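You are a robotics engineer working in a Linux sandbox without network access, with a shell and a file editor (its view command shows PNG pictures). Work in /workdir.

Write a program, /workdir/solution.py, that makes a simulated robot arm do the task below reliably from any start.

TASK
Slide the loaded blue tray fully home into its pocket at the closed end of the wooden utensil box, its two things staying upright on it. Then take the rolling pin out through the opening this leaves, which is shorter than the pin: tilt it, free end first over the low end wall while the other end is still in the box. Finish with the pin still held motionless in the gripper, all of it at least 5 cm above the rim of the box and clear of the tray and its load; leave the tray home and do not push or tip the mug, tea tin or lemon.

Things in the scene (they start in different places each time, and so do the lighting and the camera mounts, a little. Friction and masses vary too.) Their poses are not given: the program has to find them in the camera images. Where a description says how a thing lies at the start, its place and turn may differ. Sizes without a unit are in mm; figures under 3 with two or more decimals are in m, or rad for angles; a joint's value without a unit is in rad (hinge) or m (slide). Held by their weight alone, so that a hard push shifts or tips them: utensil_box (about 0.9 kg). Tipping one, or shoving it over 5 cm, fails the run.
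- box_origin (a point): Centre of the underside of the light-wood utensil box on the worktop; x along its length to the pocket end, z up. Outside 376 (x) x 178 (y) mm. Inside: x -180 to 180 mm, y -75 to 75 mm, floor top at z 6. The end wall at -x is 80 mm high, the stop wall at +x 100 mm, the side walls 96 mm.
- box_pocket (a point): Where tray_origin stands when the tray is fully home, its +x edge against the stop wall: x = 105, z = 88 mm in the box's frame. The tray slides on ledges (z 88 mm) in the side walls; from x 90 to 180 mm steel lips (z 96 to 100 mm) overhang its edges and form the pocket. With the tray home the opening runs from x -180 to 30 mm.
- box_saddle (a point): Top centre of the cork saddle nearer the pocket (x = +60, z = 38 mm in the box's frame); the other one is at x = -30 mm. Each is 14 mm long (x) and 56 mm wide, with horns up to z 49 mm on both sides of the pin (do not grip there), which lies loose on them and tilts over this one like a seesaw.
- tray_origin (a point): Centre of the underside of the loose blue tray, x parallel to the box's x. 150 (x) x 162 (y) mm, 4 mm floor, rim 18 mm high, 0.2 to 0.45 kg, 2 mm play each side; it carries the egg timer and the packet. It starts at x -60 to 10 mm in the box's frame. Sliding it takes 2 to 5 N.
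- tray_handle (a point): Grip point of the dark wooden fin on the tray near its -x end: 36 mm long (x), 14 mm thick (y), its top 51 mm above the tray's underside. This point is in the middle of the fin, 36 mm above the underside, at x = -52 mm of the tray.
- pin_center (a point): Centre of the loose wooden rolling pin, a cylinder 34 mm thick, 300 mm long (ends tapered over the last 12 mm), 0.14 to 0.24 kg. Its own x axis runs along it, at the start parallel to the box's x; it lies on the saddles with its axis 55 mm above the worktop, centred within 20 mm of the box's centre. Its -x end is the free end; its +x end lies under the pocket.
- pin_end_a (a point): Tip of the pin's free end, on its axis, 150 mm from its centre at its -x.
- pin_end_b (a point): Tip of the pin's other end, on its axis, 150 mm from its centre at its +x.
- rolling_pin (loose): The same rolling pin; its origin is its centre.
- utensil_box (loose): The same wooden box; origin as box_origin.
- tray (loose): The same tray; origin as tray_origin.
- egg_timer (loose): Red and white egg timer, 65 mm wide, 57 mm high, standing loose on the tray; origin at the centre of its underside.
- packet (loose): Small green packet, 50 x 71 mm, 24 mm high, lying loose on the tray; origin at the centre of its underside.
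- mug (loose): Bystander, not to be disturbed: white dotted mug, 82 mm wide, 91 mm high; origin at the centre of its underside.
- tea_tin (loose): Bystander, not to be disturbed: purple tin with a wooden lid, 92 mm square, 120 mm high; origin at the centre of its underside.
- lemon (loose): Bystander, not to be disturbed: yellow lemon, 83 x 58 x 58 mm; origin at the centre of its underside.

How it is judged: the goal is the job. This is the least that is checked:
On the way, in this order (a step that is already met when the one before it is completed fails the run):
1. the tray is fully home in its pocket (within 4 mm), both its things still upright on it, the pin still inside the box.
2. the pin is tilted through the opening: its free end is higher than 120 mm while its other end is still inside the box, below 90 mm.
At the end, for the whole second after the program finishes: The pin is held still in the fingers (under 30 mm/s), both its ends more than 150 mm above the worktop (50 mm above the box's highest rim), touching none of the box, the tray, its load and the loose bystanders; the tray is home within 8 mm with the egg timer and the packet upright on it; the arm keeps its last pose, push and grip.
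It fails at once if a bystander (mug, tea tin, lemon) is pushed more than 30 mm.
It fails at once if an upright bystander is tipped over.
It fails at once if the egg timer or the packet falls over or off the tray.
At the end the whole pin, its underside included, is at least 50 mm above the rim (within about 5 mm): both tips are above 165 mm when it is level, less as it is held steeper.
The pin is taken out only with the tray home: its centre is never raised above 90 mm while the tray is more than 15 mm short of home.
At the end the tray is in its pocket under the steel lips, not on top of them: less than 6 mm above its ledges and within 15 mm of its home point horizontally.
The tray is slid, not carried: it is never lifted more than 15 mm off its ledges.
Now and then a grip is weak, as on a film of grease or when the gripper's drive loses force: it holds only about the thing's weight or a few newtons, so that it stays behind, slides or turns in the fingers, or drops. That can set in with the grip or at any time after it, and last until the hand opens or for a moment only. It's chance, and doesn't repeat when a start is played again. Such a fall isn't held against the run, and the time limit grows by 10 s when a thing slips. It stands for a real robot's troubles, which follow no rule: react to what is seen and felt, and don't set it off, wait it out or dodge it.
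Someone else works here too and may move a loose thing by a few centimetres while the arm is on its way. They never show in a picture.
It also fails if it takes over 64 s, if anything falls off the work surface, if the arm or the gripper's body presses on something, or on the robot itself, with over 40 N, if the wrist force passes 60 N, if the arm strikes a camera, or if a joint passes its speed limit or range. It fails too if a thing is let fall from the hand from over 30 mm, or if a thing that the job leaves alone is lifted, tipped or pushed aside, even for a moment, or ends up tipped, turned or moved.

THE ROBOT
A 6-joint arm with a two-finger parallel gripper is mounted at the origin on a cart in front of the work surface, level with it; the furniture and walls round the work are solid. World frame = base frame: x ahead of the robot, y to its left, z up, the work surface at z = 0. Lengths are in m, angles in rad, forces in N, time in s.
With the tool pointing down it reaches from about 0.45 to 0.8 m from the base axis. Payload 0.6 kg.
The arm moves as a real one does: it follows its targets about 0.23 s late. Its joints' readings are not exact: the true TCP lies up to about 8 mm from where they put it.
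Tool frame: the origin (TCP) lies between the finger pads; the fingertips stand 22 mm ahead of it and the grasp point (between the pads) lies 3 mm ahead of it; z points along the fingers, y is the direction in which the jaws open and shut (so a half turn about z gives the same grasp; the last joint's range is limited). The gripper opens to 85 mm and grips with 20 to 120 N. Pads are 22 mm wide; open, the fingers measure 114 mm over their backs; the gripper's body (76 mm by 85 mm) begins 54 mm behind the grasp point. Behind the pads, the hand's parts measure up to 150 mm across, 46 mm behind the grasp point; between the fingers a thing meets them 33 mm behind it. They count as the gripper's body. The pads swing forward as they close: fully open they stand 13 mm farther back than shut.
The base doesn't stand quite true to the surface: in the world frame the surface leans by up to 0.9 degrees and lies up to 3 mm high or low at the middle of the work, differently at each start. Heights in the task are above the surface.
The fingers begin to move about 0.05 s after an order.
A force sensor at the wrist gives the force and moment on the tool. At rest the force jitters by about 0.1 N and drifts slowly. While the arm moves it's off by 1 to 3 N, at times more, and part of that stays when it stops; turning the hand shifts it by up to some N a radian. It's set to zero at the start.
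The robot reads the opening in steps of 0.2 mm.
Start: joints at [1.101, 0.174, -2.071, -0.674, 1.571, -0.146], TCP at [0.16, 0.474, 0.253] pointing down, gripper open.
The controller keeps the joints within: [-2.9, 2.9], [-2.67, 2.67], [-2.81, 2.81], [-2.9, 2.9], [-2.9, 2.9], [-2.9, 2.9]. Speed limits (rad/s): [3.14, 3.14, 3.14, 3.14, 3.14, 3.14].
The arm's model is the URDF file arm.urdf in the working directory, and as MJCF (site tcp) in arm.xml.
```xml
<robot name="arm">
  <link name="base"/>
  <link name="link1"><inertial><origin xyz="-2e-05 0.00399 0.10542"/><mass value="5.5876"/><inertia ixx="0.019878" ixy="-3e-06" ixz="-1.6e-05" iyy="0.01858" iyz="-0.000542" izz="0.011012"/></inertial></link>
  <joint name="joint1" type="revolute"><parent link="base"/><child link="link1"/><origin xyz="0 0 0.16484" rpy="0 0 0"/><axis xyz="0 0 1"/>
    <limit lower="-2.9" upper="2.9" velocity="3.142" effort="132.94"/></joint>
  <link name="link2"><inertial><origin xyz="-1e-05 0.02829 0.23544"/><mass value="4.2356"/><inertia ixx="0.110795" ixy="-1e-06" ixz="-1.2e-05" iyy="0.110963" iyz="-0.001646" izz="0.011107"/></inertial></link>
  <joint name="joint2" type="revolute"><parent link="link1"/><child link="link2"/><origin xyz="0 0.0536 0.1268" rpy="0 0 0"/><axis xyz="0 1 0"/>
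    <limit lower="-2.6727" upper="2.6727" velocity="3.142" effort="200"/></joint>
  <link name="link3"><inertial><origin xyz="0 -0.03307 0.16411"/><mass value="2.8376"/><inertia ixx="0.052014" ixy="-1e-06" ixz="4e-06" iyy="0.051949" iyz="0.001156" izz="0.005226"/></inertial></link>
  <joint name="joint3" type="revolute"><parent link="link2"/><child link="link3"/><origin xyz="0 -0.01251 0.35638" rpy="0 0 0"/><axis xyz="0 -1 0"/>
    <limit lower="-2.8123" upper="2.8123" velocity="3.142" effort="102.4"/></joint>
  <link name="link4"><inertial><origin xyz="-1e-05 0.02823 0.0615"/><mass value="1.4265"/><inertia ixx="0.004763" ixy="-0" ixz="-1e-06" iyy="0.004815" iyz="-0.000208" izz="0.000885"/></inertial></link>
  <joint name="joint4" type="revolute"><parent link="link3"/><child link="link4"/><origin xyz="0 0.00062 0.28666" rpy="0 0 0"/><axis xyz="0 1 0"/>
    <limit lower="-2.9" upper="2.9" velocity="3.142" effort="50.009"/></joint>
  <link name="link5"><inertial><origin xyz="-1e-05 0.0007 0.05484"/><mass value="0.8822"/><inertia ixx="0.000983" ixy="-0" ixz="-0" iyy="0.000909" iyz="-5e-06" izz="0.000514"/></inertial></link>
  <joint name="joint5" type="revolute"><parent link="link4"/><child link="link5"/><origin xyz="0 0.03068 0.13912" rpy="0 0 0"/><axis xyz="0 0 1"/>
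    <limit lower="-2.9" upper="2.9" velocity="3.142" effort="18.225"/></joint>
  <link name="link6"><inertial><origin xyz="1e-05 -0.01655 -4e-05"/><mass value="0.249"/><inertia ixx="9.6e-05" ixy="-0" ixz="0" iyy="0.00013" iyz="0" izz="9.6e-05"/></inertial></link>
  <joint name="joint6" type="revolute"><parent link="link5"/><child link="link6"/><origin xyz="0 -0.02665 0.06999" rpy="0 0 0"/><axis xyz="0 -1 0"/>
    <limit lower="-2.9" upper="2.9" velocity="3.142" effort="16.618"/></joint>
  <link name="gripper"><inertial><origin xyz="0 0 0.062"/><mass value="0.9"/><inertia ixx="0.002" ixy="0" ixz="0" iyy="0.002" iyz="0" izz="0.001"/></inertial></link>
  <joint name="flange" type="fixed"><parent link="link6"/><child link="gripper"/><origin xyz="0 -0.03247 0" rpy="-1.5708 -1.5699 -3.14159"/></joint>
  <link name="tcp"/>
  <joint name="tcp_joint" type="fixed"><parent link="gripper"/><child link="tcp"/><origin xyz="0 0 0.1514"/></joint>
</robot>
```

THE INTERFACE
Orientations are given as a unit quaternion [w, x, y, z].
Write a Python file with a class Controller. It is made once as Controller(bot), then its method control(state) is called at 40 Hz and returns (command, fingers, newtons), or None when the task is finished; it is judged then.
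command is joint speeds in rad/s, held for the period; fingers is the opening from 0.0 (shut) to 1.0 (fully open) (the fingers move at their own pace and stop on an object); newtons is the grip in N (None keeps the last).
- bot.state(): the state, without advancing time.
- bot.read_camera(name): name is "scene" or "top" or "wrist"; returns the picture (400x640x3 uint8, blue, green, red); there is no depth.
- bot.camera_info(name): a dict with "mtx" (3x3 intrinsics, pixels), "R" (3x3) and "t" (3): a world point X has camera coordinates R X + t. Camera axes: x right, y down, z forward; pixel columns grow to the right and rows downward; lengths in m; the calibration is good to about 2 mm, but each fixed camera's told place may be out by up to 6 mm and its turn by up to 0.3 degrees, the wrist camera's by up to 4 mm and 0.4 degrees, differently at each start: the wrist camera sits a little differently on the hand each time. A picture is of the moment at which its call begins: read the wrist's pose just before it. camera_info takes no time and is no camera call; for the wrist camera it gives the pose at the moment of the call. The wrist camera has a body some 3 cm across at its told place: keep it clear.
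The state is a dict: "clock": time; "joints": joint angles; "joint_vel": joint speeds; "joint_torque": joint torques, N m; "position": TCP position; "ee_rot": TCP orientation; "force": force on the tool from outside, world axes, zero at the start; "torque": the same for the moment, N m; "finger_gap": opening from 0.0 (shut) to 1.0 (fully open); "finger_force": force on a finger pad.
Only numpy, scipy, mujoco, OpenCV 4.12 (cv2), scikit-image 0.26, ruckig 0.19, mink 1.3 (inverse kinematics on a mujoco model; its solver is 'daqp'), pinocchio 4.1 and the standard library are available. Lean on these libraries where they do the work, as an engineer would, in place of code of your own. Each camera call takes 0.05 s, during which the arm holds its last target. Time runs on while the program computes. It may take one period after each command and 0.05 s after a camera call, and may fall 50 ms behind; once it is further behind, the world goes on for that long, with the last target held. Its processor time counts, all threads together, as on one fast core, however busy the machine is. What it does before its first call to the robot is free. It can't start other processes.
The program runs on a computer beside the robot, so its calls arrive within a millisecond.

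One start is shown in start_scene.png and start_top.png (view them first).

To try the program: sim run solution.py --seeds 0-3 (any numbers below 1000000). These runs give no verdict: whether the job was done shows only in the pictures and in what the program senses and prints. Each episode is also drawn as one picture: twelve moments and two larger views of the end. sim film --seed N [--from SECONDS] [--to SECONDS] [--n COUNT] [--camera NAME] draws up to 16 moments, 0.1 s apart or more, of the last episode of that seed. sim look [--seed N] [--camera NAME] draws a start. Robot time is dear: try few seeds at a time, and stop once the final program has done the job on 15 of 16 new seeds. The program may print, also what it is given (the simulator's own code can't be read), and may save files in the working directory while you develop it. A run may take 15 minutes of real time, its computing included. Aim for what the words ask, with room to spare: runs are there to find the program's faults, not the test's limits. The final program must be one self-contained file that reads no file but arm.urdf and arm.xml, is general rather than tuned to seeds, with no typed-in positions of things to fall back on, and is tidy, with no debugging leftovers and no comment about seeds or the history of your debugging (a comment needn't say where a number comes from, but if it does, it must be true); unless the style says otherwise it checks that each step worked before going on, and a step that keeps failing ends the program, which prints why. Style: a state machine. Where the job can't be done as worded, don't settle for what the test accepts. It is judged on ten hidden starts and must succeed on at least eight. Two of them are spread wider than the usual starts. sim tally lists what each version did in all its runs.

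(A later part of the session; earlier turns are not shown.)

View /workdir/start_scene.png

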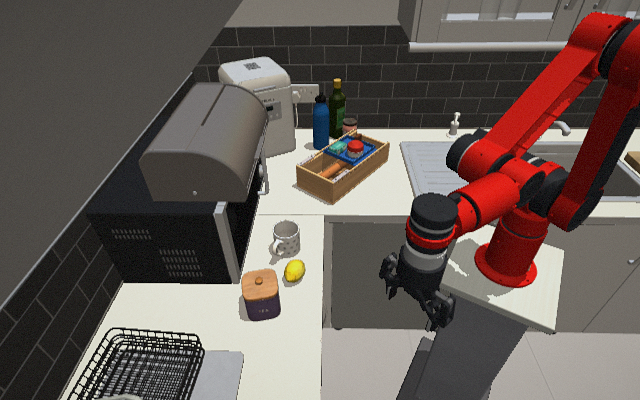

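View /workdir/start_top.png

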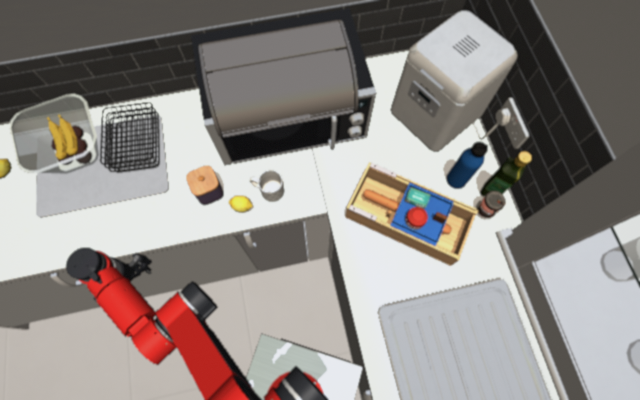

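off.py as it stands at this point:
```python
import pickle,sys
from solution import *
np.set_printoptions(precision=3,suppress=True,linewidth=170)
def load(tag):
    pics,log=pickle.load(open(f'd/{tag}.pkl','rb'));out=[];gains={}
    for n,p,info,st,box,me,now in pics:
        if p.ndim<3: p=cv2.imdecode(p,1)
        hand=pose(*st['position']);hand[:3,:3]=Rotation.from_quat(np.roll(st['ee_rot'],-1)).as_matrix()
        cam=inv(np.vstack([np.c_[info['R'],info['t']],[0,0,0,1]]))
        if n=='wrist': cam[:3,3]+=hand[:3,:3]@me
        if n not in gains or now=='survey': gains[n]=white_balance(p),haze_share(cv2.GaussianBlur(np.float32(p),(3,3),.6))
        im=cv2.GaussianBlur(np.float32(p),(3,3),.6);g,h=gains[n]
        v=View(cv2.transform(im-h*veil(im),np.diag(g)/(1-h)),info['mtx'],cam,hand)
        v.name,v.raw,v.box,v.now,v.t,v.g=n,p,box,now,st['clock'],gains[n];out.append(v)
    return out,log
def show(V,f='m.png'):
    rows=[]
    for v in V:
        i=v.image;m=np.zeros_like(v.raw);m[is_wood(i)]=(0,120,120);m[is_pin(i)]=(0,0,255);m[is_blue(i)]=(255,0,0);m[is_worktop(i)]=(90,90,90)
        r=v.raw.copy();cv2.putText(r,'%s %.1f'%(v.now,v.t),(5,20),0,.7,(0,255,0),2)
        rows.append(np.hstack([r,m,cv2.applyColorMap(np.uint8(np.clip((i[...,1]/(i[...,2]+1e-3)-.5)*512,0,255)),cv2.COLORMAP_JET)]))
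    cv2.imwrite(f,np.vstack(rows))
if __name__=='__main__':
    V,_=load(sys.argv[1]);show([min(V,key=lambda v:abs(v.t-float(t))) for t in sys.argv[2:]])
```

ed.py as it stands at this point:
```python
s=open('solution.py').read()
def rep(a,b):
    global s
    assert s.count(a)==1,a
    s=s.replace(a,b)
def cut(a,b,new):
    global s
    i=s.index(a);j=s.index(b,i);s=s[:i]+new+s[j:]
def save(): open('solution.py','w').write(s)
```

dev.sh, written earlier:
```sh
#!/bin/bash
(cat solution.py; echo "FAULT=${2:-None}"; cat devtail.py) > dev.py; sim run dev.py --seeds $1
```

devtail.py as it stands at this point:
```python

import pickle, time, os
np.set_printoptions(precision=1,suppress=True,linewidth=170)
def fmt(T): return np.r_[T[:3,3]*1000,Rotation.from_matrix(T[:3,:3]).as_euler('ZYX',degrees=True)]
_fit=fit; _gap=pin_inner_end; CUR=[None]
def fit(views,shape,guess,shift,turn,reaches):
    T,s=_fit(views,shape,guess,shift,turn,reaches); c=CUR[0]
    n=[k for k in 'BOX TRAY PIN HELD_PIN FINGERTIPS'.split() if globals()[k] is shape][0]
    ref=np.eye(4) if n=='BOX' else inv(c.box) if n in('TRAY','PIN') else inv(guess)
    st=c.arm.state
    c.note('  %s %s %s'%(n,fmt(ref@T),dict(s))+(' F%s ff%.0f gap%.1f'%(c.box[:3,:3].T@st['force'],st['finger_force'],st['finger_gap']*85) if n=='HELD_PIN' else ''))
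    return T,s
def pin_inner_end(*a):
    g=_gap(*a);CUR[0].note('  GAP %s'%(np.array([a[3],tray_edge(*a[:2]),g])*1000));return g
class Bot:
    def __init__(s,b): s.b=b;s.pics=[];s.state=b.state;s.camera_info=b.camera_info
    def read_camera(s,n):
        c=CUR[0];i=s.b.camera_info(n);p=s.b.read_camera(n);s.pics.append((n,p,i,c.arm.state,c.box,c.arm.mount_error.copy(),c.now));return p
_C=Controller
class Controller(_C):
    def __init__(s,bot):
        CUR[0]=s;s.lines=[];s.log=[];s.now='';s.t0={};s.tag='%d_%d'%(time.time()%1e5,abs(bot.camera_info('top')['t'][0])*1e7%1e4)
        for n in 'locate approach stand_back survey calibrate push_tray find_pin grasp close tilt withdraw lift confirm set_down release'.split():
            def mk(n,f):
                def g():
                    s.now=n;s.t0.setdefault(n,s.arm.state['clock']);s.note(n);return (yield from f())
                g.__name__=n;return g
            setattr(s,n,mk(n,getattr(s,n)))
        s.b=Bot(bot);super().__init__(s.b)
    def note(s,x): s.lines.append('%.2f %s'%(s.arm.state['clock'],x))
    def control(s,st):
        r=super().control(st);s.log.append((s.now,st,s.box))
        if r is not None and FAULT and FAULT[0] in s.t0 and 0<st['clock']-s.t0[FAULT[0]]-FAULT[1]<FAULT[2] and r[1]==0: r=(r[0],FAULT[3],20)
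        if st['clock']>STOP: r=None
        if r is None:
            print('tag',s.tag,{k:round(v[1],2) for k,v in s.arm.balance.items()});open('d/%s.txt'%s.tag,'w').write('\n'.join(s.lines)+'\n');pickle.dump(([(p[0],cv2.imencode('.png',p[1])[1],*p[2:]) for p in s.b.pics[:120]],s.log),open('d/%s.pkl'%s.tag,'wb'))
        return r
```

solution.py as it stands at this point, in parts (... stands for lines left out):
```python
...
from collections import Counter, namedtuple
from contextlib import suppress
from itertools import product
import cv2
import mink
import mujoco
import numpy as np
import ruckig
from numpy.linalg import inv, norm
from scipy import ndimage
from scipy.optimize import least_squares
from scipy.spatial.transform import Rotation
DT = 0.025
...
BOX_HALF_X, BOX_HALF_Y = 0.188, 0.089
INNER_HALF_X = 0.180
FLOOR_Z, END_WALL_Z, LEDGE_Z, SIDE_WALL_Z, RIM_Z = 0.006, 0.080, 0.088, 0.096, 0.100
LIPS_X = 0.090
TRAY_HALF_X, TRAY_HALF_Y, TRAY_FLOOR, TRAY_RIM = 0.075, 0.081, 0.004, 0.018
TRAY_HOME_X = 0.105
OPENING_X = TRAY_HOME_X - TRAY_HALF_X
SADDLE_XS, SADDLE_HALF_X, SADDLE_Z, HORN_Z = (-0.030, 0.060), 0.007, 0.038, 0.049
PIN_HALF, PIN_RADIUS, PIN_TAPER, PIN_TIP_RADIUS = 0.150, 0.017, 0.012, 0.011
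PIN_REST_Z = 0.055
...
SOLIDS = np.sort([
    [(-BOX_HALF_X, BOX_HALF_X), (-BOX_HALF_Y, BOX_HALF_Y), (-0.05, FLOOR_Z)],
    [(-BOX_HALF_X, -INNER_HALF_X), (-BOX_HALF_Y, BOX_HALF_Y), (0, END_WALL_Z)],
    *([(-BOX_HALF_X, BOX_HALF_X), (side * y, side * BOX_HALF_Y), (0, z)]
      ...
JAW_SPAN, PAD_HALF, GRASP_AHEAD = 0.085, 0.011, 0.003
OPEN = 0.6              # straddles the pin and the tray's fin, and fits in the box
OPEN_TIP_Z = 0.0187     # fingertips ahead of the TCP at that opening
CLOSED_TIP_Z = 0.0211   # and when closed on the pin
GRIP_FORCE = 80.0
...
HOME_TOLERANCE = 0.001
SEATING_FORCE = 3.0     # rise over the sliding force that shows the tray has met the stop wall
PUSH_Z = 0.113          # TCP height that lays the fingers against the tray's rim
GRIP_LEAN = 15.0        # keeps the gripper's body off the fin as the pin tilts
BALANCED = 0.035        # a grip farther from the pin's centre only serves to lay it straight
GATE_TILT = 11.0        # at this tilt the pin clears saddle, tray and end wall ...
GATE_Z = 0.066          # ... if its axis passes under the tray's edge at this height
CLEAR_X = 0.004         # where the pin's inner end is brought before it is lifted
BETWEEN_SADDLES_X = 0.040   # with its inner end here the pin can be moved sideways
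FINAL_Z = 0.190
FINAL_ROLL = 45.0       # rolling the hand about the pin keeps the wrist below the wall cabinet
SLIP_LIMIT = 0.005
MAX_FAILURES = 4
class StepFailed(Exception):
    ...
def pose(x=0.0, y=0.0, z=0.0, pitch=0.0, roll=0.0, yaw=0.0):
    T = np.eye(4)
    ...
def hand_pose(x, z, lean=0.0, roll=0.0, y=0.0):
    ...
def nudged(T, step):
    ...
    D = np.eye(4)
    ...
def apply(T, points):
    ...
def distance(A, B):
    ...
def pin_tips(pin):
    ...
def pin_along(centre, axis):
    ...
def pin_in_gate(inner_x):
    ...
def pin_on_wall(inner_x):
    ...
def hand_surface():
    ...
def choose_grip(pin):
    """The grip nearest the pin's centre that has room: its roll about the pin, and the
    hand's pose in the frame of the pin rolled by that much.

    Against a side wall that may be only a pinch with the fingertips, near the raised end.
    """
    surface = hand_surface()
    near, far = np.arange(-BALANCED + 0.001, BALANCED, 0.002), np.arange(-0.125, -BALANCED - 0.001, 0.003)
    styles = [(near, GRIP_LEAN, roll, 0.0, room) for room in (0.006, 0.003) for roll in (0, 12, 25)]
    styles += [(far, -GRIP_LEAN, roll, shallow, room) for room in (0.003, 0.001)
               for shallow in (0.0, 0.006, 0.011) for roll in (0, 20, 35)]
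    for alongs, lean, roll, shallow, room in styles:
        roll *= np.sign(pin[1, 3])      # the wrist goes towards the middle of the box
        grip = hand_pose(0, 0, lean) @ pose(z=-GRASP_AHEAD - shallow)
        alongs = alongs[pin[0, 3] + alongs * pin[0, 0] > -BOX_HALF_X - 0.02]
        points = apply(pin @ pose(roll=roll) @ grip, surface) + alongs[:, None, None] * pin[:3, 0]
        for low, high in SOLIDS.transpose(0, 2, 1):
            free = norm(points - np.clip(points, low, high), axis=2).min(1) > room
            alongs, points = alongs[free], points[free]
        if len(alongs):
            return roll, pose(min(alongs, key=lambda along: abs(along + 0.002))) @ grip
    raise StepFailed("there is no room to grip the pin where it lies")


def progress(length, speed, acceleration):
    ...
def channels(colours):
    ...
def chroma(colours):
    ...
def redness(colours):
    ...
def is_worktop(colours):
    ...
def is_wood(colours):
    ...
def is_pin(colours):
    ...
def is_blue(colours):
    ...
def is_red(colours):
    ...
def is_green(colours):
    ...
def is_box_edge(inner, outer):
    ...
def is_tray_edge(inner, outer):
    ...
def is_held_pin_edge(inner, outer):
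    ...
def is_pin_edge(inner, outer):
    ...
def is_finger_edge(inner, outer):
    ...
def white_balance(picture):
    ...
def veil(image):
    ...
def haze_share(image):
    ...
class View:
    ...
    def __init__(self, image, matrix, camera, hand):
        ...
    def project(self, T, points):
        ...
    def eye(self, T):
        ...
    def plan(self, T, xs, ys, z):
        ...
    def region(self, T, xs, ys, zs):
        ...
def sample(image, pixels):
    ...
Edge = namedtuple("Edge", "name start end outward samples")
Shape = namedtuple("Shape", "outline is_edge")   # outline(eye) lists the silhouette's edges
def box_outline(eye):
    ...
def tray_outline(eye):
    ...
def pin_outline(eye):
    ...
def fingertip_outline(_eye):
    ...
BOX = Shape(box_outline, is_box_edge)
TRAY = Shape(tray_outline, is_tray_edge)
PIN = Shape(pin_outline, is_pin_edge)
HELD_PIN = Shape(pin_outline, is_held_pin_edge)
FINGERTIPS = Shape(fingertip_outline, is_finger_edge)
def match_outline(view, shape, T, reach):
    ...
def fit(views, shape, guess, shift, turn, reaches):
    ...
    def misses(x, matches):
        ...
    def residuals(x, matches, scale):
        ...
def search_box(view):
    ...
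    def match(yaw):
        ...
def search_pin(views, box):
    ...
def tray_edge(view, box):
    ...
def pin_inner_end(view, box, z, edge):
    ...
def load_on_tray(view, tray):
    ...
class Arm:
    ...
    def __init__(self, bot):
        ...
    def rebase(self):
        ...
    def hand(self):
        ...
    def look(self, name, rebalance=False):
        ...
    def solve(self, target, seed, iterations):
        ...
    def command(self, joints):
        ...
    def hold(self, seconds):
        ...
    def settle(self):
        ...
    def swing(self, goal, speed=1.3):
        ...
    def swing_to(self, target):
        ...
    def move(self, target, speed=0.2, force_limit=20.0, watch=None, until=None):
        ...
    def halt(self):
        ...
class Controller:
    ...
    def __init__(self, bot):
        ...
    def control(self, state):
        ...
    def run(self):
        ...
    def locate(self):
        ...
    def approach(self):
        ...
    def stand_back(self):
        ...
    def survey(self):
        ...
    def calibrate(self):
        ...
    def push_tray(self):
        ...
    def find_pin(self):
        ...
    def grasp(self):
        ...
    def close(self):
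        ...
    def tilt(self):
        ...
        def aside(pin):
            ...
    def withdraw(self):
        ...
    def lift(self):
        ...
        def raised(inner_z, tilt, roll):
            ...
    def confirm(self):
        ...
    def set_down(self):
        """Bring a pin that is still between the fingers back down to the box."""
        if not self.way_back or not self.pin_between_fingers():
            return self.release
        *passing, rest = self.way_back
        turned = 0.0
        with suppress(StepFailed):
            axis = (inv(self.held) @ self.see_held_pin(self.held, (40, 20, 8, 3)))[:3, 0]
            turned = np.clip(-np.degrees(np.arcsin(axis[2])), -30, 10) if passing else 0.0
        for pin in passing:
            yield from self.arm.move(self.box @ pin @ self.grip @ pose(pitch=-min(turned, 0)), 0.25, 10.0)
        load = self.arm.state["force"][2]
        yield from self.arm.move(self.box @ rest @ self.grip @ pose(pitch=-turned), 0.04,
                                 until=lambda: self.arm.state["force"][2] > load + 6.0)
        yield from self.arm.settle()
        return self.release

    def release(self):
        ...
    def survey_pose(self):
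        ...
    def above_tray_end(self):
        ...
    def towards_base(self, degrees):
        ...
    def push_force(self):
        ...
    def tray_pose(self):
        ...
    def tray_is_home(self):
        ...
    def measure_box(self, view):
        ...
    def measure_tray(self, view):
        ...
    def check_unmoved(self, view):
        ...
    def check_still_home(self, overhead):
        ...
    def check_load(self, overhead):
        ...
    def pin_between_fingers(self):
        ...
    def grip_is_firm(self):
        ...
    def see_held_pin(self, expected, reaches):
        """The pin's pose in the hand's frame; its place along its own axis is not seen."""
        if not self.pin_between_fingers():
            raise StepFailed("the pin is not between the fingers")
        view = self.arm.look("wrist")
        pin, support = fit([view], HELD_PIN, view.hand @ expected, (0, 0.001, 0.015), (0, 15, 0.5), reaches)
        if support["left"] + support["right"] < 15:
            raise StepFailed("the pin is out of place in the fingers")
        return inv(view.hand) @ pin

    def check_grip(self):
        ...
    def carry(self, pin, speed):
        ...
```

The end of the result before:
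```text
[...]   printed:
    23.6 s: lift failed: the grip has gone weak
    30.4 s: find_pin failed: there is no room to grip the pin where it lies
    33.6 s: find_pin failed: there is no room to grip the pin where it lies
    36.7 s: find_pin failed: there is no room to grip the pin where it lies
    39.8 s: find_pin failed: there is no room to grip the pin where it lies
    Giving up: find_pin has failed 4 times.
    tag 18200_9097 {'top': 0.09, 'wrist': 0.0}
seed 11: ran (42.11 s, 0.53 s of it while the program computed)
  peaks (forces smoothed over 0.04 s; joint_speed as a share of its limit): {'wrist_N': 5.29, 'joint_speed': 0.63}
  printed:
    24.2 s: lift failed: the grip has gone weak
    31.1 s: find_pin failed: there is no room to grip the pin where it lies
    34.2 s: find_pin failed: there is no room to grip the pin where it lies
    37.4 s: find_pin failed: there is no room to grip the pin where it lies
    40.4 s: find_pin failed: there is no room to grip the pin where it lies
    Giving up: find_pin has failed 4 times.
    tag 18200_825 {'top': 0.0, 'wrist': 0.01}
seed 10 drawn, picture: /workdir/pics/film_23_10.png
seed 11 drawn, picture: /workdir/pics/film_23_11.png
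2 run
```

```bash
cd /workdir; for t in 18200_9097 18200_825; do awk '$1>23.3 && $1<31.2' d/$t.txt | grep -v -E "BOX|TRAY" | cut -c1-130; done; python3 - <<'E'
from off import *
R=[]
for f in ['18200_9097','18200_825']:
    V,log=load(f);W=[v for v in V if v.t>23.5 and v.name=='wrist' and v.now!='lift'];R.append(np.hstack([v.raw for v in W[:3]]))
    print([(round(st['clock'],1),round(st['finger_gap']*85)) for n,st,b in log[::6] if n=='set_down'])
cv2.imwrite('m.png',np.vstack(R))
E
```

View /workdir/m.png

```text
23.35   HELD_PIN [ 0.   0.  -0.3 -0.   0.2 -0. ] {'left': 24, 'right': 29} F[ 1.  -5.3 -0.1] ff79 gap32.0
23.55 set_down
23.55   HELD_PIN [ -0.    2.3 -15.8   1.5   0.1   0. ] {'left': 29, 'right': 33} F[ 1.3 -4.6  1. ] ff0 gap39.1
26.52 release
27.60 survey
28.90 find_pin
30.45   PIN [-142.7  -57.9   86.2    2.1   17.1   -0.2] {'left': 54, 'right': 71}
30.45   PIN [-65.6 -54.9  63.2   2.2  16.8  -0.2] {'left': 52, 'right': 83, 'tip': 6}
30.45   PIN [-174.   -59.1   95.7    2.1   17.9   -0.3] {'left': 52, 'tip': 5, 'right': 57}
30.45 survey
23.57   HELD_PIN [ 0.   0.1 -0.4  0.   0.1  0. ] {'left': 18, 'right': 22} F[ 3.9  3.9 -3.3] ff79 gap32.0
23.77   HELD_PIN [ 0.   0.1 -0.2  0.  -0.  -0. ] {'left': 17, 'right': 23} F[ 4.   4.  -3.9] ff79 gap32.0
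23.98   HELD_PIN [ 0.   0.2  0.1  0.1 -0.2 -0. ] {'left': 19, 'right': 26} F[ 4.   3.9 -3.8] ff79 gap32.0
24.18 set_down
24.18   HELD_PIN [  0.    2.2 -12.7   0.3  -2.2  -0. ] {'left': 26, 'right': 19} F[ 3.7  5.5 -3.1] ff1 gap39.1
27.18 release
28.25 survey
29.52 find_pin
31.07   PIN [-124.2  -57.9   81.3    0.3   16.6    0.1] {'left': 36, 'right': 57}
31.07   PIN [-64.8 -57.7  63.2   0.3  16.6   0. ] {'left': 32, 'right': 54, 'tip': 12}
31.07   PIN [-165.4  -58.2   93.5    0.3   16.7    0.1] {'left': 34, 'tip': 2, 'right': 51}
31.07 survey
[(23.6, 39), (23.8, 33), (23.9, 11), (24.1, 0), (24.2, 0), (24.4, 0), (24.5, 0), (24.6, 0), (24.8, 0), (24.9, 0), (25.1, 0), (25.2, 0), (25.4, 0), (25.6, 0), (25.7, 0), (25.9, 0), (26.0, 0), (26.1, 0), (26.3, 0), (26.4, 0)]
[(24.4, 37), (24.5, 15), (24.6, 0), (24.8, 0), (24.9, 0), (25.1, 0), (25.2, 0), (25.4, 0), (25.6, 0), (25.7, 0), (25.9, 0), (26.0, 0), (26.1, 0), (26.3, 0), (26.4, 0), (26.6, 0), (26.8, 0), (26.9, 0), (27.1, 0)]
```

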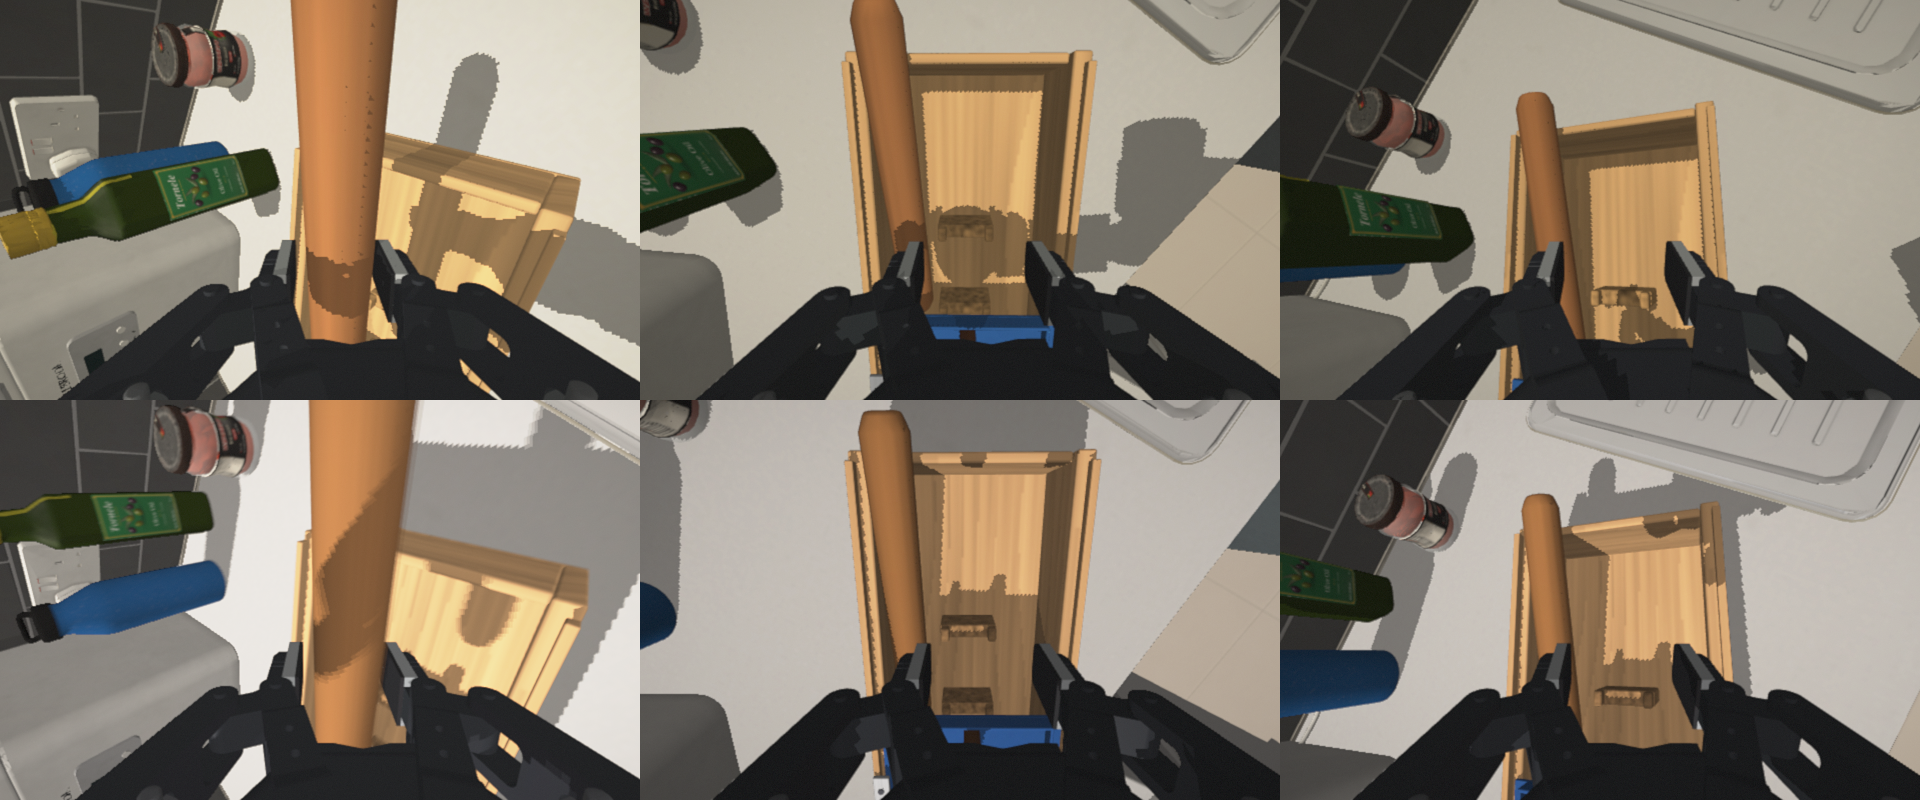

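```bash
cd /workdir; python3 - <<'E'
from ed import *
rep("np.arange(-0.125, -BALANCED","np.arange(-0.131, -BALANCED")
rep('''    styles += [(far, -GRIP_LEAN, roll, shallow, room) for room in (0.003, 0.001)
               for shallow in (0.0, 0.006, 0.011) for roll in (0, 20, 35)]''','''    styles += [(far, lean, roll, shallow, room) for room in (0.0025, 0.001) for shallow in (0.0, 0.006, 0.011)
               for lean in (-GRIP_LEAN, 0) for roll in (0, 15, 25, 35, 45)]''')
rep('''            yield from self.arm.move(self.box @ pin @ self.grip @ pose(pitch=-min(turned, 0)), 0.25, 10.0)
''','''            yield from self.arm.move(self.box @ pin @ self.grip @ pose(pitch=-min(turned, 0)), 0.25, 10.0)
            if not self.pin_between_fingers():
                return self.release
''')
save()
E
python3 - <<'E'
from off import *
import time
for p in [(-.073,-.055,.062,17.7),(-.065,-.058,.0617,16.9),(-.053,-.058,.059,16.3),(-.0656,-.0549,.0632,16.8,0,2.2),(-.09,.058,.066,19),(-.12,.058,.075,21)]:
    t=time.time()
    try: r,g=choose_grip(pose(*p));print(p,r,g[:3,3]*1000,np.degrees(np.arcsin(g[0,2])),'%.3f s'%(time.time()-t))
    except StepFailed as e: print(p,e)
E
./dev.sh 10-11 "('lift',2.7,0.3,0.46)"; for t in $(ls -t d/*.txt|head -2); do awk '$1>24' $t | grep -v -E "BOX|TRAY" | cut -c1-130|head -60; done
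```

```text
(-0.073, -0.055, 0.062, 17.7) -15.0 [-130.224    0.       2.898] -15.000000000000002 0.012 s
(-0.065, -0.058, 0.0617, 16.9) -45.0 [-92.   0.  14.] 7.016709298534876e-15 0.039 s
(-0.053, -0.058, 0.059, 16.3) -45.0 [-104.    0.   14.] 7.016709298534876e-15 0.040 s
(-0.0656, -0.0549, 0.0632, 16.8, 0, 2.2) -45.0 [-83.   0.  14.] 7.016709298534876e-15 0.039 s
(-0.09, 0.058, 0.066, 19) 0.0 [-115.224    0.       2.898] -15.000000000000002 0.007 s
(-0.12, 0.058, 0.075, 21) 0.0 [-82.224   0.      2.898] -15.000000000000002 0.007 s
seed 10: ran (59.47 s, 0.97 s of it while the program computed)
  peaks (forces smoothed over 0.04 s; joint_speed as a share of its limit): {'wrist_N': 6.24, 'joint_speed': 0.63}
  printed:
    23.6 s: lift failed: the grip has gone weak
    32.3 s: tilt failed: the pin is out of place in the fingers
    Done: the tray is home and the pin is held above the box.
    tag 18290_9097 {'top': 0.09, 'wrist': 0.0}
seed 11: ran (52.47 s, 0.87 s of it while the program computed)
  peaks (forces smoothed over 0.04 s; joint_speed as a share of its limit): {'wrist_N': 5.29, 'joint_speed': 0.63}
  printed:
    24.2 s: lift failed: the grip has gone weak
    Done: the tray is home and the pin is held above the box.
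    tag 18290_825 {'top': 0.0, 'wrist': 0.01}
seed 10 drawn, picture: /workdir/pics/film_25_10.png
seed 11 drawn, picture: /workdir/pics/film_25_11.png
2 run
24.43 release
25.50 survey
27.18 find_pin
28.73   PIN [-133.7  -57.4   83.8    2.    17.2   -0.2] {'left': 63, 'right': 77}
28.73   PIN [-74.6 -55.2  66.2   2.   17.1  -0.2] {'left': 54, 'right': 86, 'tip': 6}
28.73   PIN [-172.2  -58.8   95.6    1.9   18.5   -0.2] {'left': 56, 'tip': 4, 'right': 63}
28.73 grasp
30.40   PIN [-74.5 -56.1  66.2   1.7  17.1  -0.1] {'left': 15, 'right': 14, 'tip': 6}
31.77 close
32.27 tilt
32.27   HELD_PIN [ -0.    0.4  23.2  -0.3 -14.6   0. ] {'left': 4, 'right': 5, 'tip': 6} F[ 1.1 -2.4  2.5] ff79 gap31.5
32.27 set_down
32.27 release
33.33 survey
34.92 find_pin
36.48   PIN [-136.5  -57.5   85.3    2.1   16.7   -0.1] {'left': 55, 'right': 73}
36.48   PIN [-65.9 -54.8  64.3   2.3  16.2  -0. ] {'left': 49, 'right': 83, 'tip': 12}
36.48   PIN [-175.   -59.    96.8    2.2   17.1   -0.1] {'left': 53, 'tip': 5, 'right': 60}
36.48 grasp
38.00   PIN [-65.8 -56.1  64.3   2.8  16.2   0.1] {'left': 27, 'right': 29, 'tip': 6}
39.45 close
39.95 tilt
39.95   HELD_PIN [-0.   0.8 -3.8  0.1  1.   0. ] {'left': 15, 'right': 14, 'tip': 6} F[ 1.4 -2.1  3.7] ff79 gap31.3
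40.12   HELD_PIN [-0.   0.3  0.   0.1  0.   0. ] {'left': 15, 'right': 15, 'tip': 6} F[ 1.7 -2.   4.2] ff79 gap31.3
40.33   HELD_PIN [-0.   0.3 -1.2  0.2  0.8  0. ] {'left': 14, 'right': 14, 'tip': 6} F[ 2.2 -5.9  2.3] ff79 gap31.3
40.52   HELD_PIN [ 0.   0.3 -0.2  0.2  0.2  0. ] {'left': 15, 'right': 14, 'tip': 6} F[ 0.7 -5.2  0.6] ff79 gap31.3
40.83   HELD_PIN [ 0.   0.1 -1.3  0.1  0.8  0. ] {'left': 17, 'right': 18, 'tip': 6} F[ 0.9 -4.6  0.8] ff79 gap31.3
41.02   HELD_PIN [ 0.   0.  -0.8  0.1  0.6  0. ] {'left': 17, 'right': 17, 'tip': 6} F[ 1.3 -4.5  0.4] ff79 gap31.3
41.23   HELD_PIN [ 0.   0.1 -0.8  0.1  0.4  0. ] {'left': 17, 'right': 19, 'tip': 6} F[ 1.1 -5.1  0.4] ff79 gap31.3
41.42   HELD_PIN [-0.   0.1 -0.5  0.1  0.2  0. ] {'left': 17, 'right': 19, 'tip': 6} F[ 1.  -4.5  0.7] ff79 gap31.3
41.73   HELD_PIN [ 0.   0.2 -0.5  0.1  0.1  0. ] {'left': 17, 'right': 19, 'tip': 6} F[ 0.7 -5.1  0.4] ff79 gap31.3
41.92   HELD_PIN [-0.   0.2 -0.7  0.1  0.2  0. ] {'left': 17, 'right': 18, 'tip': 6} F[ 0.6 -4.7  0.5] ff79 gap31.3
42.12   HELD_PIN [-0.   0.1  0.1  0.1 -0.1 -0. ] {'left': 15, 'right': 16, 'tip': 6} F[ 1.1 -4.5  0.6] ff79 gap31.3
42.33   HELD_PIN [ 0.   0.4 -5.3  0.2  2.5  0. ] {'left': 16, 'right': 19, 'tip': 6} F[ 0.5 -4.6 -0.1] ff79 gap31.3
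42.52   HELD_PIN [ 0.   0.2 -1.5  0.2  0.4  0. ] {'left': 15, 'right': 17, 'tip': 6} F[ 0.3 -4.4  0.2] ff79 gap31.3
42.73   HELD_PIN [ 0.   0.3 -2.5  0.2  1.2  0. ] {'left': 16, 'right': 18, 'tip': 6} F[ 0.6 -5.  -0.1] ff79 gap31.3
42.92   HELD_PIN [ 0.   0.3 -2.4  0.2  1.2  0. ] {'left': 16, 'right': 18, 'tip': 6} F[ 0.7 -4.4 -0.5] ff79 gap31.3
43.12   HELD_PIN [-0.   0.2 -2.2  0.1  1.1  0. ] {'left': 16, 'right': 17, 'tip': 6} F[ 0.4 -4.1 -0.8] ff79 gap31.3
43.33   HELD_PIN [-0.   0.2 -2.6  0.2  1.3  0. ] {'left': 16, 'right': 18, 'tip': 6} F[ 0.5 -4.7 -0.8] ff79 gap31.3
43.48 set_down
43.48   HELD_PIN [-0.   0.1 -1.9  0.1  1.   0. ] {'left': 13, 'right': 17, 'tip': 6} F[ 0.6 -4.7 -1.6] ff79 gap31.3
44.40 release
45.33 survey
46.73 find_pin
48.27   PIN [-103.4   -0.1   78.3   -0.1   15.    -0. ] {'left': 94, 'tip': 2, 'right': 89}
48.27   PIN [-105.1   -0.1   78.6   -0.1   14.9    0. ] {'left': 91, 'tip': 11, 'right': 92}
48.27   PIN [-105.    -0.1   78.6   -0.1   14.9    0. ] {'left': 92, 'tip': 10, 'right': 92}
48.27 grasp
49.77   PIN [-105.1    0.2   78.6   -0.    14.9    0. ] {'left': 44, 'right': 43}
51.15 close
51.65 tilt
51.65   HELD_PIN [-0.   0.6 -3.1  0.1  0.5  0. ] {'left': 24, 'right': 29} F[ 1.  -4.7  1.9] ff79 gap32.0
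51.83   HELD_PIN [ 0.   0.  -0.2  0.   0.2  0. ] {'left': 24, 'right': 28} F[ 1.1 -4.8  2. ] ff79 gap32.0
52.02   HELD_PIN [ 0.  -0.  -0.1  0.   0.5  0. ] {'left': 24, 'right': 28} F[ 1.4 -5.   0.4] ff79 gap32.0
52.23   HELD_PIN [ 0.   0.  -0.2  0.   0.1  0. ] {'left': 25, 'right': 27} F[ 0.7 -4.9 -1.4] ff79 gap32.0
52.33 withdraw
52.45   HELD_PIN [-0.   0.  -0.2 -0.   0.2 -0. ] {'left': 24, 'right': 28} F[ 0.7 -4.5 -1.2] ff79 gap32.0
52.65   HELD_PIN [-0.   0.  -0.1 -0.   0.1 -0. ] {'left': 25, 'right': 28} F[ 1.6 -4.5 -1.4] ff79 gap32.0
52.85   HELD_PIN [ 0.   0.  -0.1 -0.   0.  -0. ] {'left': 25, 'right': 28} F[ 1.1 -4.5 -1.4] ff79 gap32.0
53.05   HELD_PIN [-0.   0.  -0.2  0.   0.1  0. ] {'left': 25, 'right': 28} F[ 0.6 -4.4 -1.4] ff79 gap32.0
24.18 set_down
24.18   HELD_PIN [  0.    2.2 -12.7   0.3  -2.2  -0. ] {'left': 26, 'right': 19} F[ 3.7  5.5 -3.1] ff1 gap39.1
25.00 release
26.05 survey
27.73 find_pin
29.27   PIN [-147.5  -58.1   88.2    0.4   16.3    0.1] {'left': 33, 'right': 53}
29.27   PIN [-64.5 -57.5  63.8   0.4  16.4   0.1] {'left': 34, 'right': 54, 'tip': 6}
29.27   PIN [-165.2  -58.2   93.6    0.4   16.4    0.1] {'left': 35, 'tip': 2, 'right': 47}
29.27 grasp
30.86   PIN [-64.5 -60.7  63.8   0.5  16.4   0. ] {'left': 13, 'right': 19, 'tip': 6}
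32.31 close
32.81 tilt
32.81   HELD_PIN [  0.    0.5 -10.1  -0.1   3.6  -0. ] {'left': 11, 'right': 8, 'tip': 6} F[ 6.8  5.3 -0.8] ff79 gap31.3
32.98   HELD_PIN [-0.   0.1 -0.5  0.1  0.2  0. ] {'left': 10, 'right': 8, 'tip': 6} F[ 7.1  5.9 -0.2] ff79 gap31.3
33.18   HELD_PIN [-0.   0.3 -0.9  0.1  0.2  0. ] {'left': 10, 'right': 8, 'tip': 6} F[ 7.8  2.9 -0.4] ff79 gap31.3
33.38   HELD_PIN [-0.   0.2 -0.4  0.1  0.5  0. ] {'left': 10, 'right': 10, 'tip': 6} F[ 5.7  3.9 -5.6] ff79 gap31.3
33.71   HELD_PIN [-0.  -0.  -0.3  0.1  0.6  0. ] {'left': 8, 'right': 9, 'tip': 6} F[ 5.3  4.  -5. ] ff79 gap31.3
33.91   HELD_PIN [-0.  -0.  -0.2  0.1  0.7  0. ] {'left': 8, 'right': 10, 'tip': 6} F[ 6.   3.7 -5. ] ff79 gap31.3
34.11   HELD_PIN [-0.   0.  -0.4  0.1  0.7  0. ] {'left': 10, 'right': 10, 'tip': 6} F[ 5.6  3.6 -5.2] ff79 gap31.3
34.31   HELD_PIN [-0.   0.  -0.2  0.1  0.6  0. ] {'left': 10, 'right': 10, 'tip': 6} F[ 5.9  4.1 -4.9] ff79 gap31.3
34.63   HELD_PIN [ 0.   0.1 -0.4  0.1  0.6  0. ] {'left': 10, 'right': 11, 'tip': 6} F[ 5.2  4.  -5.1] ff79 gap31.3
34.83   HELD_PIN [ 0.   0.1 -0.2  0.1  0.6  0. ] {'left': 10, 'right': 10, 'tip': 6} F[ 5.6  3.9 -4.9] ff79 gap31.3
35.03   HELD_PIN [-0.   0.  -0.3  0.1  0.6  0. ] {'left': 8, 'right': 10, 'tip': 6} F[ 5.6  3.8 -5. ] ff79 gap31.3
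35.23   HELD_PIN [ 0.   0.1 -0.3  0.1  0.6  0. ] {'left': 10, 'right': 10, 'tip': 6} F[ 6.1  4.  -4.7] ff79 gap31.3
35.43   HELD_PIN [0.  0.5 0.5 0.3 0.4 0. ] {'left': 10, 'right': 15, 'tip': 6} F[ 5.3  3.3 -4.5] ff79 gap31.3
35.63   HELD_PIN [-0.   0.4  0.8  0.2  0.2  0. ] {'left': 10, 'right': 13, 'tip': 6} F[ 5.4  3.2 -3.4] ff79 gap31.3
35.83   HELD_PIN [-0.   0.1  0.2  0.1  0.5  0. ] {'left': 8, 'right': 11, 'tip': 6} F[ 5.7  2.1 -2.8] ff79 gap31.3
36.03   HELD_PIN [ 0.  -0.   0.3  0.1  0.5  0. ] {'left': 8, 'right': 10, 'tip': 6} F[ 5.4  1.4 -3.2] ff79 gap31.3
36.23   HELD_PIN [-0.   0.   0.1  0.1  0.7  0. ] {'left': 8, 'right': 10, 'tip': 6} F[ 5.5  1.2 -2.7] ff79 gap31.3
36.36 set_down
36.36   HELD_PIN [-0.   0.  -0.   0.1  0.7  0. ] {'left': 8, 'right': 10, 'tip': 6} F[ 5.9  1.1 -3.8] ff79 gap31.3
37.28 release
38.21 survey
39.73 find_pin
41.28   PIN [-81.8   0.7  72.    0.1  15.1   0. ] {'left': 75, 'right': 63}
41.28   PIN [-97.1   0.7  76.1   0.1  15.1  -0. ] {'left': 74, 'tip': 7, 'right': 67}
41.28   PIN [-97.1   0.7  76.1   0.1  15.1  -0. ] {'left': 73, 'tip': 7, 'right': 66}
41.28 grasp
42.76   PIN [-97.1   0.2  76.1   0.   15.1  -0. ] {'left': 37, 'right': 32}
44.13 close
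44.63 tilt
44.63   HELD_PIN [-0.   0.6 -4.   0.2  1.   0. ] {'left': 22, 'right': 21} F[4.5 1.7 2. ] ff79 gap32.0
44.81   HELD_PIN [ 0.  0.  0.  0. -0. -0.] {'left': 21, 'right': 20} F[4.8 1.8 2.4] ff79 gap32.0
45.01   HELD_PIN [ 0.   0.  -0.1  0.   0.3  0. ] {'left': 23, 'right': 20} F[ 4.5  0.7 -0.2] ff79 gap32.0
45.21   HELD_PIN [ 0.   0.  -0.1  0.   0.   0. ] {'left': 23, 'right': 26} F[ 3.6  1.3 -2.1] ff79 gap32.0
45.31 withdraw
45.43   HELD_PIN [ 0.   0.  -0.   0.  -0.1 -0. ] {'left': 22, 'right': 25} F[ 3.5  1.3 -1.6] ff79 gap32.0
45.63   HELD_PIN [ 0.   0.1 -0.1  0.  -0.1 -0. ] {'left': 23, 'right': 23} F[ 4.1  1.  -2.3] ff79 gap32.0
45.83   HELD_PIN [ 0.   0.  -0.1  0.  -0.1 -0. ] {'left': 23, 'right': 24} F[ 4.   1.3 -2.3] ff79 gap32.0
46.03   HELD_PIN [-0.   0.1  0.2  0.  -0.3 -0. ] {'left': 22, 'right': 27} F[ 4.5  1.3 -2.3] ff79 gap32.0
46.23   HELD_PIN [ 0.   0.   0.1  0.  -0.2 -0. ] {'left': 23, 'right': 25} F[ 3.4  1.2 -1.8] ff79 gap32.0
46.61   HELD_PIN [ 0.   0.  -0.1  0.  -0.1 -0. ] {'left': 22, 'right': 22} F[ 3.7  1.2 -1.9] ff79 gap32.0
46.66   GAP [29. 29. 10.]
46.66 lift
46.83   HELD_PIN [ 0.   0.1 -0.   0.  -0.1 -0. ] {'left': 22, 'right': 26} F[ 3.6  1.1 -2. ] ff79 gap32.0
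47.03   HELD_PIN [-0.  -0.   0.2 -0.  -0.3  0. ] {'left': 23, 'right': 24} F[ 3.1  1.2 -2.4] ff79 gap32.0
47.23   HELD_PIN [ 0.  -0.   0.4 -0.  -0.4  0. ] {'left': 22, 'right': 26} F[ 4.3  0.7 -2.2] ff79 gap32.0
47.48   HELD_PIN [-0.   0.1  0.5  0.  -0.5 -0. ] {'left': 22, 'right': 27} F[ 4.3  1.5 -2. ] ff79 gap32.0
47.68   HELD_PIN [ 0.   0.1 -0.1  0.1  0.   0. ] {'left': 23, 'right': 24} F[ 4.1  1.  -2.3] ff79 gap32.0
47.88   HELD_PIN [ 0.   0.1  0.   0.1 -0.  -0. ] {'left': 23, 'right': 24} F[ 4.2  1.5 -2.8] ff79 gap32.0
```

```bash
cd /workdir; python3 - <<'E'
from off import *
V,_=load('18290_9097');W=[v for v in V if v.name=='wrist' and 26<v.t<29];a,b=W[-2:];box=b.box
seen,_=fit([b],BOX,box,(.003,.003,.001),(0,0,.3),(8,3));b2=View(b.image,b.matrix,box@inv(seen)@b.camera,b.hand);b2.raw=b.raw
p=search_pin([a,b2],box);print((inv(box)@p)[:3,3]);R=[]
for v in (a,b2):
    im=cv2.resize(v.raw,None,fx=3,fy=3);n,P,N,px=match_outline(v,PIN,p,18)
    for k,q,x in zip(n,v.project(p,P)[0],px):
        cv2.circle(im,tuple(np.int32(q*3+1)),2,(0,255,0),-1);cv2.circle(im,tuple(np.int32(x*3+1)),2,(255,0,0) if k!='tip' else (0,0,255),-1)
    R.append(im[:1100,500:1200])
cv2.imwrite('m.png',np.hstack(R))
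E
```

View /workdir/m.png

```text
[-0.075 -0.055  0.066]
```

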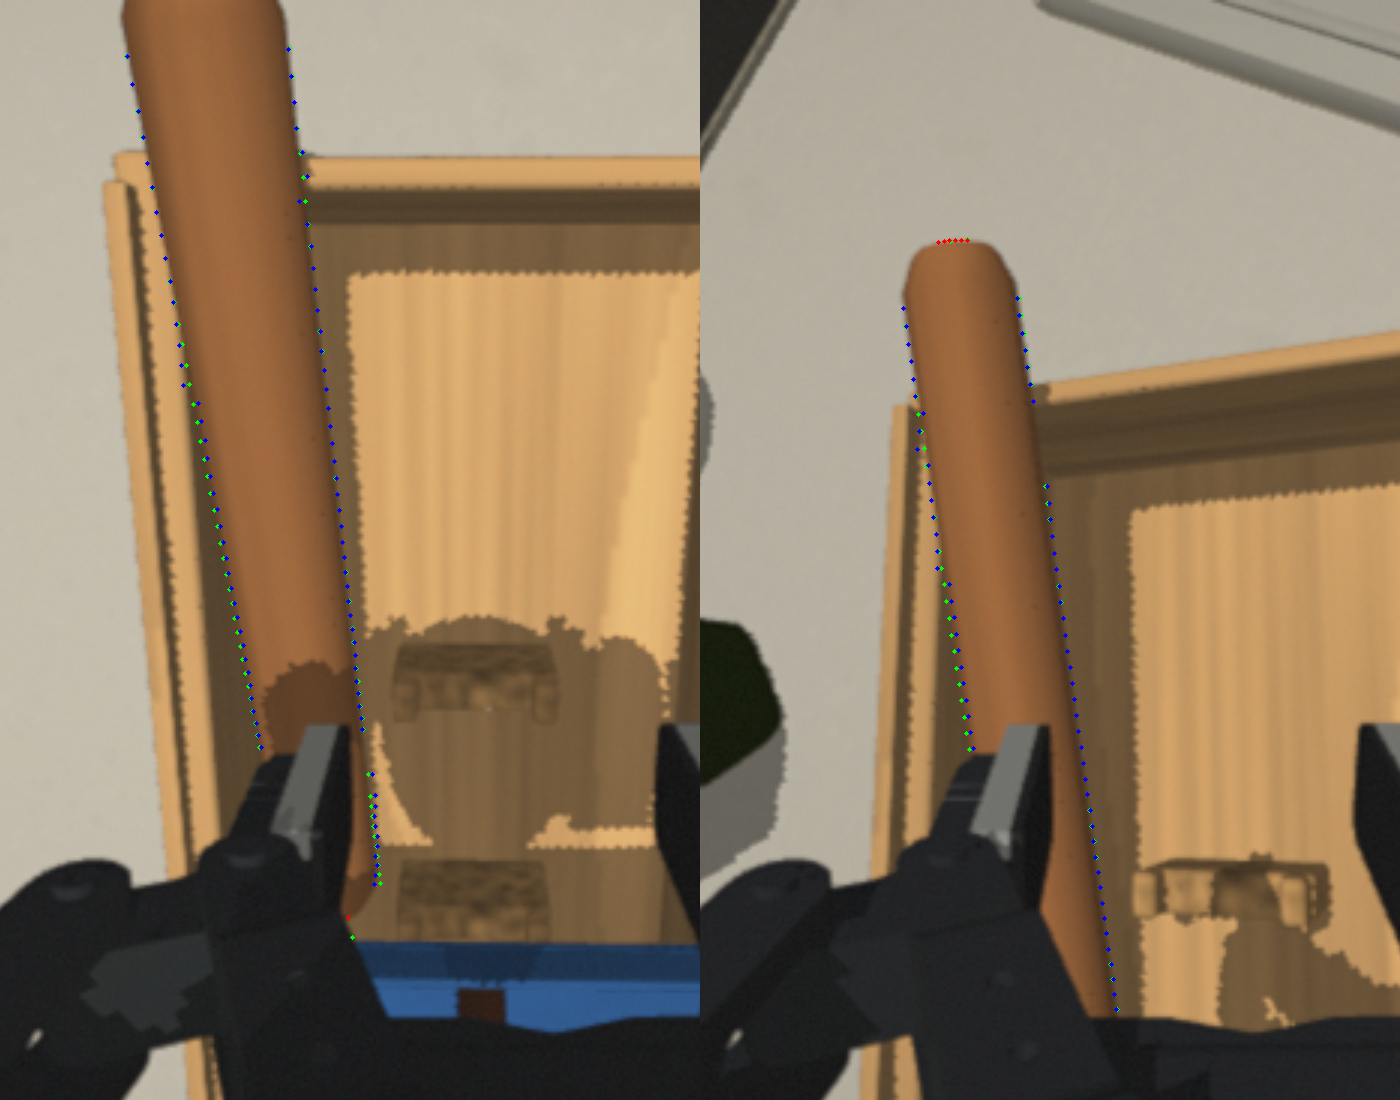

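```bash
cd /workdir; python3 - <<'E'
from ed import *
rep("np.arange(-0.131,","np.arange(-0.122,")
rep("(0, 0.001, 0.015), (0, 15, 0.5), reaches","(0.005, 0.001, 0.015), (0, 15, 0.5), reaches")
rep("its place along its own axis is not seen.","with no tip in view, a slide along its axis is not seen.")
save()
d=open('devtail.py').read().replace("        if r is None:\n","        if r is None:\n            s.now='end';s.arm.look('scene');s.arm.look('top')\n");open('devtail.py','w').write(d)
E
rm -f d/1[45]*.pkl; ./dev.sh 30-35; python3 summ.py 6 | grep -v -E "^F[xz]|load"
```

```text
seed 30: ran (25.16 s, 0.36 s of it while the program computed)
  peaks (forces smoothed over 0.04 s; joint_speed as a share of its limit): {'wrist_N': 5.98, 'joint_speed': 0.42}
  printed:
    Done: the tray is home and the pin is held above the box.
    tag 18442_4664 {'top': 0.06, 'wrist': 0.0, 'scene': 0.0}
seed 31: ran (25.14 s, 0.32 s of it while the program computed)
  peaks (forces smoothed over 0.04 s; joint_speed as a share of its limit): {'wrist_N': 5.78, 'joint_speed': 0.41}
  printed:
    Done: the tray is home and the pin is held above the box.
    tag 18442_8715 {'top': 0.0, 'wrist': 0.0, 'scene': 0.19}
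seed 32: ran (26.08 s, 0.33 s of it while the program computed)
  peaks (forces smoothed over 0.04 s; joint_speed as a share of its limit): {'wrist_N': 5.29, 'joint_speed': 0.41}
  printed:
    Done: the tray is home and the pin is held above the box.
    tag 18442_7660 {'top': 0.0, 'wrist': 0.0, 'scene': 0.0}
seed 33: ran (26.31 s, 0.36 s of it while the program computed)
  peaks (forces smoothed over 0.04 s; joint_speed as a share of its limit): {'wrist_N': 5.29, 'joint_speed': 0.41}
  printed:
    Done: the tray is home and the pin is held above the box.
    tag 18442_3400 {'top': 0.0, 'wrist': 0.01, 'scene': 0.19}
seed 34: ran (26.45 s, 0.3 s of it while the program computed)
  peaks (forces smoothed over 0.04 s; joint_speed as a share of its limit): {'wrist_N': 3.78, 'joint_speed': 0.46}
  printed:
    Done: the tray is home and the pin is held above the box.
    tag 18524_7584 {'top': 0.19, 'wrist': 0.0, 'scene': 0.22}
seed 35: ran (26.62 s, 0.32 s of it while the program computed)
  peaks (forces smoothed over 0.04 s; joint_speed as a share of its limit): {'wrist_N': 4.55, 'joint_speed': 0.52}
  printed:
    Done: the tray is home and the pin is held above the box.
    tag 18535_9751 {'top': 0.2, 'wrist': 0.0, 'scene': 0.0}
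seed 30 drawn, picture: /workdir/pics/film_31_30.png
seed 31 drawn, picture: /workdir/pics/film_31_31.png
seed 32 drawn, picture: /workdir/pics/film_31_32.png
seed 33 drawn, picture: /workdir/pics/film_31_33.png
seed 34 drawn, picture: /workdir/pics/film_31_34.png
seed 35 drawn, picture: /workdir/pics/film_31_35.png
6 run
== 18442_8715
4.97   FINGERTIPS [ 0.5  2.7 -1.6 -0.   0.   0. ] {'left': 14, 'end': 11, 'right': 14}
10.80   TRAY [106.2  -1.3  88.   -0.2   0.    0. ] {'end': 19, 'side': 2}
12.35   PIN [-8.8  0.5 56.7 -0.1  0.5  0. ] {'left': 55, 'right': 51, 'tip': 12}
15.95   HELD_PIN [-0.   0.7 -2.1  0.1  0.6  0. ] {'left': 20, 'right': 24} F[-6.3  2.7  1.8] ff79 gap32.0
19.73   GAP [35. 38. 10.]
push xmax 19.8 F [2.7 2.4 2.8 3.1 3.2 3.3 3.1 3.2 3.6 4.7 6.1 6.9 6.  5.7]
slip top [0.4 0.5 0.5 0.6] minsupport 18.0
== 18442_4664
4.85   FINGERTIPS [-3.8 -0.2  0.5  0.   0.  -0. ] {'left': 14, 'end': 12, 'right': 14}
10.62   TRAY [106.1   0.9  88.    0.1   0.    0. ] {'end': 22, 'side': 3}
12.20   PIN [ 4.6  0.1 55.5 -0.  -0.1  0. ] {'left': 50, 'right': 41, 'tip': 12}
15.78   HELD_PIN [-0.1  0.7 -1.4  0.1  0.6  0. ] {'left': 23, 'right': 26} F[-3.1 -2.5  1.9] ff79 gap32.0
19.68   GAP [30. 28.  2.]
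push xmax 20.6 F [1.7 1.8 1.9 1.8 1.9 1.8 1.8 2.8 3.7 5.4 5.2 4.5 4.6 4.2]
slip top [1.  1.  1.  1.2] minsupport 18.0
== 18442_3400
5.83   FINGERTIPS [ 2.2 -0.1 -0.7  0.   0.   0. ] {'left': 14, 'end': 12, 'right': 14}
11.70   TRAY [105.8  -3.9  88.   -0.6   0.    0. ] {'end': 20, 'side': 5}
13.25   PIN [13.8  0.1 55.8 -0.2  0.5  0. ] {'left': 45, 'right': 31, 'tip': 7}
16.85   HELD_PIN [-0.   0.5 -1.3  0.   0.5  0. ] {'left': 16, 'right': 21} F[-2.9 -1.3  2.4] ff79 gap32.0
20.85   GAP [35. 35. 10.]
push xmax 20.2 F [2.6 2.3 2.4 2.4 2.3 3.  4.2 5.5 5.8 4.8 4.8 4.6 4.5 2.5]
slip top [0.9 0.9 1.  1. ] minsupport 16.0
== 18442_7660
5.80   FINGERTIPS [-1.2 -0.7 -2.8 -0.   0.   0. ] {'left': 14, 'end': 12, 'right': 14}
11.62   TRAY [106.3   0.2  88.   -0.2   0.    0. ] {'end': 22, 'side': 3}
13.18   PIN [-3.6  0.1 56.2  0.  -0.3  0. ] {'left': 62, 'right': 56, 'tip': 9}
16.77   HELD_PIN [-0.   0.6 -1.5 -0.   0.8 -0. ] {'left': 21, 'right': 26} F[2.9 1.4 3.5] ff79 gap32.0
20.65   GAP [44. 44. 17.]
push xmax 20.7 F [1.8 1.6 1.7 2.2 2.  2.  2.1 2.2 3.  4.1 5.5 5.6 4.  3.7]
slip top [0.4 0.6 0.6 0.8] minsupport 18.0
== 18535_9751
5.83   FINGERTIPS [-4.   0.5  1.6 -0.   0.   0. ] {'left': 14, 'end': 12, 'right': 14}
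12.28   TRAY [107.   -0.7  88.   -0.4   0.    0. ] {'end': 21, 'side': 5}
13.88   PIN [-17.2  -0.4  53.7  -0.4   1.3  -0. ] {'left': 57, 'right': 52, 'tip': 9}
17.50   HELD_PIN [-0.1  0.7 -2.1  0.4  1.1  0. ] {'left': 17, 'right': 21} F[1.6 1.4 2.5] ff79 gap32.0
21.20   GAP [31. 31.  2.]
push xmax 21.0 F [2.1 2.2 2.5 2.8 2.6 2.7 2.5 2.5 3.8 4.8 6.  6.  4.8 4. ]
slip top [2.4 2.5 2.5 2.5] minsupport 18.0
== 18524_7584
5.80   FINGERTIPS [-3.9 -1.8 -1.8 -0.   0.  -0. ] {'left': 14, 'end': 12, 'right': 13}
11.88   TRAY [106.1   0.   88.   -0.8   0.    0. ] {'end': 24}
13.45   PIN [16.5  0.2 56.1 -0.2 -0.2  0. ] {'left': 48, 'right': 38, 'tip': 12}
17.05   HELD_PIN [-0.1  0.5 -2.1  0.2  0.9  0. ] {'left': 20, 'right': 25} F[ 1.8 -0.4  2.6] ff79 gap32.0
21.05   GAP [26. 27. -2.]
push xmax 21.1 F [-0.7 -0.8 -0.5 -0.4 -0.2 -0.1 -0.1 -0.1  0.8  1.6  2.7  3.   1.4  0.8]
slip top [0.6 0.6 0.6 0.9] minsupport 20.0
```

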